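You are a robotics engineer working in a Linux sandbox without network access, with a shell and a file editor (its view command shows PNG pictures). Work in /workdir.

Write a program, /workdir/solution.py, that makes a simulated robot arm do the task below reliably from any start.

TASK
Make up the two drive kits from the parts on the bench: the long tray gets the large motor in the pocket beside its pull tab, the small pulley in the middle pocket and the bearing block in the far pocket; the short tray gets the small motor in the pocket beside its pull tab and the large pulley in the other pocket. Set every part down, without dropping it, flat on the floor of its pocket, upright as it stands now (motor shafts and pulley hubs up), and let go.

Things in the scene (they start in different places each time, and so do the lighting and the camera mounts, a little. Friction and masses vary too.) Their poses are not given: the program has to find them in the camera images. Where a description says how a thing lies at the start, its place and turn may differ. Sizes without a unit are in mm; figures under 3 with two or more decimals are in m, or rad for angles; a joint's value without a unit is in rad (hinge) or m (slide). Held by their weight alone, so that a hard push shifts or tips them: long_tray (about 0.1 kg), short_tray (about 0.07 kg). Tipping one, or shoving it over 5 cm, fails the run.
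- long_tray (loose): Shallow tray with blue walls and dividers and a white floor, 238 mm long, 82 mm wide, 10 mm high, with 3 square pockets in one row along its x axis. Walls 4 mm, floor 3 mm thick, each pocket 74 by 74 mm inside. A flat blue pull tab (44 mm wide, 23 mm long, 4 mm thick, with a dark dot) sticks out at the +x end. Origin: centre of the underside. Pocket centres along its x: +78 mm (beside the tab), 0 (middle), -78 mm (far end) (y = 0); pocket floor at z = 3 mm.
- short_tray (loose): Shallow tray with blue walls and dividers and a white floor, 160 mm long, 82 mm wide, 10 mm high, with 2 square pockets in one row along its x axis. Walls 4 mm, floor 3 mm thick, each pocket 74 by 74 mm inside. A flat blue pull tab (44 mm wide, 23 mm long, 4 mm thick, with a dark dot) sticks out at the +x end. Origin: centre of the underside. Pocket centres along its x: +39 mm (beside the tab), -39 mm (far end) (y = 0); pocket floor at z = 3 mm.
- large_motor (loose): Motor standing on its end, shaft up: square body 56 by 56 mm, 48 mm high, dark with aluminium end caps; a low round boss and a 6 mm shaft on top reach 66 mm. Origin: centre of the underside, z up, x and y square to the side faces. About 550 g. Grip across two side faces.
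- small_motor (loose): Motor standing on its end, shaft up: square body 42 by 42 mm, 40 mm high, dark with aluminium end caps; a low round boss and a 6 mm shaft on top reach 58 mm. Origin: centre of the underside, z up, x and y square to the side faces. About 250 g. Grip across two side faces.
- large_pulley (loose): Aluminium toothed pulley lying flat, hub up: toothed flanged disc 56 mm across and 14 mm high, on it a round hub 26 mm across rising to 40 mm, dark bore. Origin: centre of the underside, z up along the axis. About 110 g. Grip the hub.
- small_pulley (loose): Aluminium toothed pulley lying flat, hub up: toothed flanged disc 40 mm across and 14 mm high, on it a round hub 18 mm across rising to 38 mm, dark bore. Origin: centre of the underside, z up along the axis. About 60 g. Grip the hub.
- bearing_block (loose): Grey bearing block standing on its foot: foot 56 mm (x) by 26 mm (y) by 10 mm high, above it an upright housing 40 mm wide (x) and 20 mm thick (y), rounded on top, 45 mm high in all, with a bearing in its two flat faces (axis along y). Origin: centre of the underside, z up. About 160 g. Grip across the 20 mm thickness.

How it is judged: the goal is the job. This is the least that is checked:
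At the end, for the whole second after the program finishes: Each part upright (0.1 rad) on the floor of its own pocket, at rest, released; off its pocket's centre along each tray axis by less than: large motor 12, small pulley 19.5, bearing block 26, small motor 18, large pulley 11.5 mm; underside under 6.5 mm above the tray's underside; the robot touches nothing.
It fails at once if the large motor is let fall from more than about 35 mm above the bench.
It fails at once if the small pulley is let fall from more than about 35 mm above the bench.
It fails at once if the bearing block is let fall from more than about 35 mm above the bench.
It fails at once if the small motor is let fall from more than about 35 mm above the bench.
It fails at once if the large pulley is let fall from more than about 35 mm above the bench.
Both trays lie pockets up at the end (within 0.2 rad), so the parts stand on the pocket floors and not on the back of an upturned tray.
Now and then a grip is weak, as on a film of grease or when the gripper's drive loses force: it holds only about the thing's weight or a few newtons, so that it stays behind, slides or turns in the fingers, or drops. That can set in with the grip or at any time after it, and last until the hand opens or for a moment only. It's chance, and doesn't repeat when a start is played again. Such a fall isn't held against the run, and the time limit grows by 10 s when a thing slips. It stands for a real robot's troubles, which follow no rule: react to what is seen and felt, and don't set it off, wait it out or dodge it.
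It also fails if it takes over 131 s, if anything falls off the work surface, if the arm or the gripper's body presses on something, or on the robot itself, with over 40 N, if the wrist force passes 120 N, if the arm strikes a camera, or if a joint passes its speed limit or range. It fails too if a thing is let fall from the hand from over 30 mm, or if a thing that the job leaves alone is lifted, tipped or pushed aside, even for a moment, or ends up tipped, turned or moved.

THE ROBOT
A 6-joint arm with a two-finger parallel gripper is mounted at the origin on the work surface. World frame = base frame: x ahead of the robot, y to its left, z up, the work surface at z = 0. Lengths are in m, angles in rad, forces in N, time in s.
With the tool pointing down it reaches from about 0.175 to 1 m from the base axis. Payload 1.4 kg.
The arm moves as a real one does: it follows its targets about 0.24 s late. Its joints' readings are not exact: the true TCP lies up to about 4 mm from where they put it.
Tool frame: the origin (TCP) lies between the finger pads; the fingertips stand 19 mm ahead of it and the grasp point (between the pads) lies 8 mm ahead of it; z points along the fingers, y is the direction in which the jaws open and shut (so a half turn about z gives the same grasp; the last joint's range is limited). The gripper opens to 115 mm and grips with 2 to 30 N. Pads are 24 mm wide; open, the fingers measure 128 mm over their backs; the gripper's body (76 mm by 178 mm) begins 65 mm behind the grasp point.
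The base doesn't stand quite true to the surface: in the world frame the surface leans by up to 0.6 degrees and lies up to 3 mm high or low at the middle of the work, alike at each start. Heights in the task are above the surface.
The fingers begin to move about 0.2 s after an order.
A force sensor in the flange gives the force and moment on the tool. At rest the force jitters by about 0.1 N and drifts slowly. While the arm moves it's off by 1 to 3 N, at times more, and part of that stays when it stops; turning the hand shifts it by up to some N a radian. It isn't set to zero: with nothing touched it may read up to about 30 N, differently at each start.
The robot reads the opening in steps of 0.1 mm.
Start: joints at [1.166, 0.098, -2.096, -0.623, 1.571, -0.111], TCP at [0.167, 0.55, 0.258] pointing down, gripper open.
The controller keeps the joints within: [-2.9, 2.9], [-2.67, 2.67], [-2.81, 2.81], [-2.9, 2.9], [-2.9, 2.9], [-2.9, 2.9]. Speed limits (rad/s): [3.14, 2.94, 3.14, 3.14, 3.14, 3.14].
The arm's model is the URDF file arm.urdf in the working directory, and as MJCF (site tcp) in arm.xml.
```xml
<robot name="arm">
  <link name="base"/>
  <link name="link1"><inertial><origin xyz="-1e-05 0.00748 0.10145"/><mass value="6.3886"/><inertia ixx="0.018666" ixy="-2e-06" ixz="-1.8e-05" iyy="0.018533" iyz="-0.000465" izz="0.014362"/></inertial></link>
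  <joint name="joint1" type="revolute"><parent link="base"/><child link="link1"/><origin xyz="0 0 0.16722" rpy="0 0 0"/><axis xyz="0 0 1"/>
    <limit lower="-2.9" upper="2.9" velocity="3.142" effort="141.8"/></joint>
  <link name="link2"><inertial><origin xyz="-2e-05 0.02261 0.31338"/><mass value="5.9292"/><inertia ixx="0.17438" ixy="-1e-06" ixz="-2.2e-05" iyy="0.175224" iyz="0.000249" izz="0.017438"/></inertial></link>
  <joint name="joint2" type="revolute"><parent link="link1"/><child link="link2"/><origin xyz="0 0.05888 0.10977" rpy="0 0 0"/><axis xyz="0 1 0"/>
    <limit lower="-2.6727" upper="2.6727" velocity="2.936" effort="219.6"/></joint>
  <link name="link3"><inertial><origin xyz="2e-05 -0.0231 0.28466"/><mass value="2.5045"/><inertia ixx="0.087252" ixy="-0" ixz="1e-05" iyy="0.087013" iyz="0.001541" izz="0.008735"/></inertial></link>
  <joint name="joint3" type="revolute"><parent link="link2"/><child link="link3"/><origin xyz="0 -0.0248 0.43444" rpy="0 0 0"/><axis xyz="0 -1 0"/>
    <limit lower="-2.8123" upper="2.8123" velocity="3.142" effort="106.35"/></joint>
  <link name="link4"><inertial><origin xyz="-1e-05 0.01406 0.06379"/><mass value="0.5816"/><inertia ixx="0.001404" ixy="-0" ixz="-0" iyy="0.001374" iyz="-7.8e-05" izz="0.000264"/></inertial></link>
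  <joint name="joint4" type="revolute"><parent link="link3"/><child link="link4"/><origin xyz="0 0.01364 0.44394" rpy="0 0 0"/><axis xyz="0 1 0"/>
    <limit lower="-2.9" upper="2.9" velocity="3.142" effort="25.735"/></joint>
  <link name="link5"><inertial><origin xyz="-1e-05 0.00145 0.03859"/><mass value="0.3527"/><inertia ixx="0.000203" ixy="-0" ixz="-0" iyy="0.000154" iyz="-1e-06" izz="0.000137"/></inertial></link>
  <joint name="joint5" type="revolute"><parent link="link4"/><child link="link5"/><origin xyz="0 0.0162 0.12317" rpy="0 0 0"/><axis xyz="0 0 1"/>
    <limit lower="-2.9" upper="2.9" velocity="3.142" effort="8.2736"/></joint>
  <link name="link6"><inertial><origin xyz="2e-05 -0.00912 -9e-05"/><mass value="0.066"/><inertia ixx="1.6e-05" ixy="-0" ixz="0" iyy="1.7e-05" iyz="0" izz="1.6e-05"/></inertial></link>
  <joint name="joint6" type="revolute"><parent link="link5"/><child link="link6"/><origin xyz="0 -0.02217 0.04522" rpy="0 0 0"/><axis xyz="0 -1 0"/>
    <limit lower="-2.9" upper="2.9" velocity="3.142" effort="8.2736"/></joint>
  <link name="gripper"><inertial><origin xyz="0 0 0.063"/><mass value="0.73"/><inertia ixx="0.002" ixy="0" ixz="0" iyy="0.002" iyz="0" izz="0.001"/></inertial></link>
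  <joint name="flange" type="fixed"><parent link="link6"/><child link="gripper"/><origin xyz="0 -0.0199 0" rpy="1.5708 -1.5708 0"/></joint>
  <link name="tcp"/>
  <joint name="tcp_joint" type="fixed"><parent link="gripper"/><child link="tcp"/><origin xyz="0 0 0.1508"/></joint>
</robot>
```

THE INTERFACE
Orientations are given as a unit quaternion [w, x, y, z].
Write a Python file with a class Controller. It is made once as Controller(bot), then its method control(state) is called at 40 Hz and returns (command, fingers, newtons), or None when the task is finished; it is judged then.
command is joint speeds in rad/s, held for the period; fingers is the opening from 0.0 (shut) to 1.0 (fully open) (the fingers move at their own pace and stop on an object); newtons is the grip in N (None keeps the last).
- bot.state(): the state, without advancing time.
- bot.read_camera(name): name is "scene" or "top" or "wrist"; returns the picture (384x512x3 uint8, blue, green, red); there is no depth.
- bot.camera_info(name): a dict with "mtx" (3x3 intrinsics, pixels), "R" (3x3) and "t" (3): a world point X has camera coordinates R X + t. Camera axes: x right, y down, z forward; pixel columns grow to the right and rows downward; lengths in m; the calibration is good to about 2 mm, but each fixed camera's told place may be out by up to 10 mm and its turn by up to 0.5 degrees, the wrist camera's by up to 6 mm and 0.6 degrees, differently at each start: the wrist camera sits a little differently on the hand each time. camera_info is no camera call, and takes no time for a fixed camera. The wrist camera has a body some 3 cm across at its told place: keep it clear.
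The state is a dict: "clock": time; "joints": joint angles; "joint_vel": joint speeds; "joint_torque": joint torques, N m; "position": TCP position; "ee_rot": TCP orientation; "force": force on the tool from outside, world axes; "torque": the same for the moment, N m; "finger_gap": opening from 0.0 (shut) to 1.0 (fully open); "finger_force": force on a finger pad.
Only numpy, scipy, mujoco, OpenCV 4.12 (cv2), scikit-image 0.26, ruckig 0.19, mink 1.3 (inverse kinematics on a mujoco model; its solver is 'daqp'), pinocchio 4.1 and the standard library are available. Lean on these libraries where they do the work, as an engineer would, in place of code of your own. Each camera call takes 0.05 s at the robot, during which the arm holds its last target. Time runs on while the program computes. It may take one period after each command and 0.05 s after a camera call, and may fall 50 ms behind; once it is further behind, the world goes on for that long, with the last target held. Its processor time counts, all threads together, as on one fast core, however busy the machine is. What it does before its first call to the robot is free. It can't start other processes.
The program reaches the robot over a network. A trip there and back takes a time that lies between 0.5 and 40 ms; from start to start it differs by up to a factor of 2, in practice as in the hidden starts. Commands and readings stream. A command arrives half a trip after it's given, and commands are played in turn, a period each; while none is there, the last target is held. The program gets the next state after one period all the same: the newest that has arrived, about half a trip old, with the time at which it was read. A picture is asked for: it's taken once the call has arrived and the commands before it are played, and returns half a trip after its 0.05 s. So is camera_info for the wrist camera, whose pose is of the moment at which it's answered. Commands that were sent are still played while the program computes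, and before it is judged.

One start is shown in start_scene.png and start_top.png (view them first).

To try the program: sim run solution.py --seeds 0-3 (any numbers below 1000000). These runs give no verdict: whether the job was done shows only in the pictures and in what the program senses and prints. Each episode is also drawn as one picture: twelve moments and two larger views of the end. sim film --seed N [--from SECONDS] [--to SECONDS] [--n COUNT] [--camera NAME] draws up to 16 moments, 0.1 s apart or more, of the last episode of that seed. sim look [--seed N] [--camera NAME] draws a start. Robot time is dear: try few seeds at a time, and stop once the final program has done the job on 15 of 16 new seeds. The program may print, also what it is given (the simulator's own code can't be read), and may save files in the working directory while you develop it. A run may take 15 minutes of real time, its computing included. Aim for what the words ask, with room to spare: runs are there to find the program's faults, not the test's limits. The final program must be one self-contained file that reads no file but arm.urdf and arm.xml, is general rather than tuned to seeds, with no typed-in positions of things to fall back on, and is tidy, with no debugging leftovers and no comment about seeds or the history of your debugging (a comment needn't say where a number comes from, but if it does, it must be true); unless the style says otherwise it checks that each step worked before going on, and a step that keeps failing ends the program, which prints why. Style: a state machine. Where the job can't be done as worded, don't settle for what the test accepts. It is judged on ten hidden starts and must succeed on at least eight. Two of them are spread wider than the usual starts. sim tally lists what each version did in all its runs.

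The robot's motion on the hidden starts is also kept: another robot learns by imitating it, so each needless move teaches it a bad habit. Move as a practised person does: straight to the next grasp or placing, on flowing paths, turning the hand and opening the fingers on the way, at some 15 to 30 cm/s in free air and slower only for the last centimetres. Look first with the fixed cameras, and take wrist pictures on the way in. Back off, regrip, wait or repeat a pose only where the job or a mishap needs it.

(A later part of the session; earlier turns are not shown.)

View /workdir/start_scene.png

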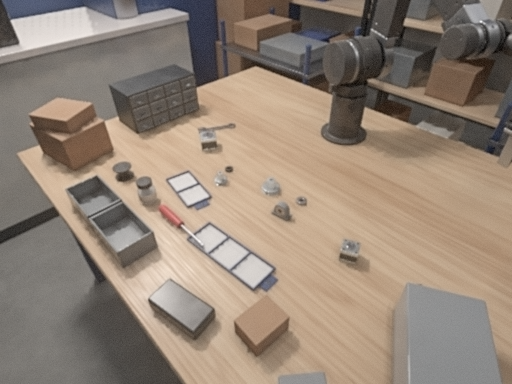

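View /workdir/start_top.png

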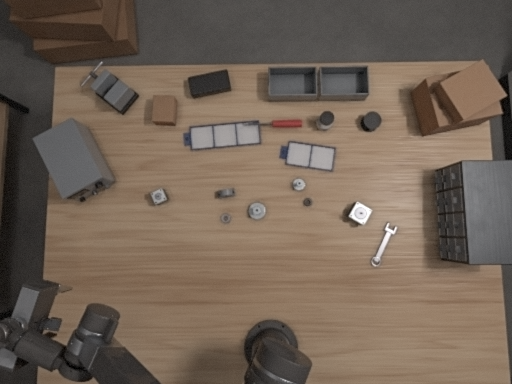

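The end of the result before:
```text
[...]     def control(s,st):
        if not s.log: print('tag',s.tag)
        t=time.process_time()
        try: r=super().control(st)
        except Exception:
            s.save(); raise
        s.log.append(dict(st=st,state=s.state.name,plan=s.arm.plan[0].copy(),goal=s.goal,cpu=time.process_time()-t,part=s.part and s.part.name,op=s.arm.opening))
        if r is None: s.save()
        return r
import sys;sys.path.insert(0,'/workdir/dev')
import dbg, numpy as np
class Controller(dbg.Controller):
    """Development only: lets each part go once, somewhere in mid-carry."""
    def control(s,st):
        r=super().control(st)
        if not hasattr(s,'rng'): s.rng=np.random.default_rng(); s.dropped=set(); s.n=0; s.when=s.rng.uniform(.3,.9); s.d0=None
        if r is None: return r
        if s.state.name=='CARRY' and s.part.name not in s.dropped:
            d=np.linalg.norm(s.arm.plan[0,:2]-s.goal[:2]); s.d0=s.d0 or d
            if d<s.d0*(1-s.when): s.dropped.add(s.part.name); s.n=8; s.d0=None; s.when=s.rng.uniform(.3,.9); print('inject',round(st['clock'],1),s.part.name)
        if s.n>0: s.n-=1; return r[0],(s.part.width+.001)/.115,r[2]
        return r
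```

```bash
cd /workdir && cat dev/srch.py dev/t11.py; OMP_NUM_THREADS=1 python dev/srch.py 17802553; ls data | tail -30
```

View /workdir/m.png

```text
import sys,pickle,glob,numpy as np,cv2
np.set_printoptions(precision=1,suppress=True,linewidth=200)
ims=[]
for tag in sys.argv[1:]:
  D=pickle.load(open(glob.glob(f'data/run_*{tag}*')[0],'rb'))
  for i,p in enumerate(D['pics']):
    if p['state']!='SEARCH':continue
    im=cv2.convertScaleAbs(p['im'],alpha=1.25)
    R=[r for r in D['rec'] if r['pic']==i]
    if not R: continue
    r=R[-1]
    for q in r['px']: cv2.circle(im,tuple(np.rint(q*16).astype(int)),12,(0,255,0) if r['support']>.45 else (0,0,255),-1,cv2.LINE_AA,4)
    print(tag,i,round(p['st']['clock'],2),r['name'],round(r['support'],2),r['p']*1e3,(r['p']-r['g'])*1e3,'up',r['R'][:,2].round(2).tolist())
    cv2.putText(im,f"{i} {r['name']} {p['st']['clock']:.1f}",(5,20),0,.7,(255,255,0),2);ims.append(im)
while len(ims)%4: ims.append(ims[0]*0)
cv2.imwrite('m.png',cv2.resize(np.vstack([np.hstack(ims[i:i+4]) for i in range(0,len(ims),4)]),None,fx=.85,fy=.85,interpolation=cv2.INTER_AREA))
import sys;sys.path.insert(0,'.')
from solution import *
import pickle,glob,time
np.set_printoptions(precision=2,suppress=True,linewidth=200)
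def run(g):
    try:
        while 1:next(g)
    except StopIteration as e:return e.value
ims=[]
for tag in sys.argv[1:]:
  D=pickle.load(open(glob.glob(f'data/run_*{tag}*')[0],'rb'));K=D['info']['wrist']['mtx'];M=Pose(*D['mount'])
  C=Controller(None);B=C.bench
  B.survey(*[View(D['pics'][i]['im'],D['info'][n]['mtx'],Pose(D['info'][n]['t'],D['info'][n]['R']).inv) for i,n in enumerate(('top','scene'))])
  T={t.name:t for t in B.parts+B.trays}
  for i,p in enumerate(D['pics']):
    R=[r for r in D['rec'] if r['pic']==i]
    if not R:continue
    if p['state']=='SEARCH':
        for r in R:
            if 'tray' in r['name'] and r['support']>.45: B.update(T[r['name']],Pose(r['p'],r['R']))
        r=R[-1];C.part=T[r['name']];H=Pose(*p['hand']);C.part.pose=Pose.upright(*H.p[:2],B.bias[2],0)
        V=View(p['im'],K,H@M,[(s,H@Pose((0,k*p['st']['finger_gap']*.115/2,0))) for k,s in FINGERS.items()])
        t=time.process_time();run(C.check_neighbours(V));s,P=run(C.see_fallen(V,.07 if H.p[2]<.2 else .12))
        print(i,r['name'],round(s,2),P.p*1e3,P.R[:,2],round(time.process_time()-t,1));C.part.pose=P
        im=cv2.convertScaleAbs(p['im'],alpha=1.25)
        for q in V.edges(C.part.shape,P)[1]: cv2.circle(im,tuple(np.rint(q*16).astype(int)),12,(0,255,0) if s>.45 else (0,0,255),-1,cv2.LINE_AA,4)
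        cv2.putText(im,f"{i} {r['name']} {s:.2f}",(5,20),0,.7,(255,255,0),2);ims.append(im)
    elif p['state'] in('APPROACH','RELEASE','CARRY'):
        for r in R:
            if r['support']>.6 and ('tray' in r['name'] or p['state']!='CARRY'): B.update(T[r['name']],Pose(r['p'],r['R']))
while len(ims)%4: ims.append(ims[0]*0)
cv2.imwrite('m.png',cv2.resize(np.vstack([np.hstack(ims[i:i+4]) for i in range(0,len(ims),4)]),None,fx=.85,fy=.85,interpolation=cv2.INTER_AREA))
17802553 5 7.66 small pulley 0.74 [597.9 -35.4  -4.3] [ 21.9 -12.9  -2.7] up [0.0, 0.0, 1.0]
17802553 11 18.52 small motor 0.75 [627.9  97.   -8.3] [-16.7   2.5  -3.6] up [0.0, -0.0, 1.0]
17802553 18 28.68 large pulley 0.65 [615.9 103.6   4.5] [-15.2  10.1   8.7] up [0.21, -0.05, 0.98]
17802553 28 46.2 bearing block 0.39 [ 690.8 -256.3    6.2] [ 10.8 -50.9  10.6] up [0.19, -0.34, 0.92]
17802553 29 50.73 bearing block 0.38 [ 799.1 -134.4    9.7] [119.1  71.   14.1] up [-0.96, 0.29, 0.03]
run_15599911_10765.pkl
run_15831734_12846.pkl
run_15831735_12848.pkl
run_15831814_12850.pkl
run_15831859_12845.pkl
run_16099413_22158.pkl
run_16099415_22157.pkl
run_16099423_22159.pkl
run_16099425_22155.pkl
run_16330468_31415.pkl
run_16330883_31418.pkl
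run_16330921_31419.pkl
run_16331072_31420.pkl
run_16917903_14265.pkl
run_16917906_14266.pkl
run_17802552_21479.pkl
run_17802553_21478.pkl
run_17802573_21481.pkl
snap_14923699_9992.pkl
snap_14923815_9994.pkl
snap_14923877_9989.pkl
snap_14923995_9993.pkl
snap_14925760_10202.pkl
snap_14925790_10205.pkl
snap_14928646_10315.pkl
snap_14928670_10321.pkl
snap_14928788_10318.pkl
snap_14929084_10319.pkl
snap_14931013_10528.pkl
snap_14931367_10531.pkl
```

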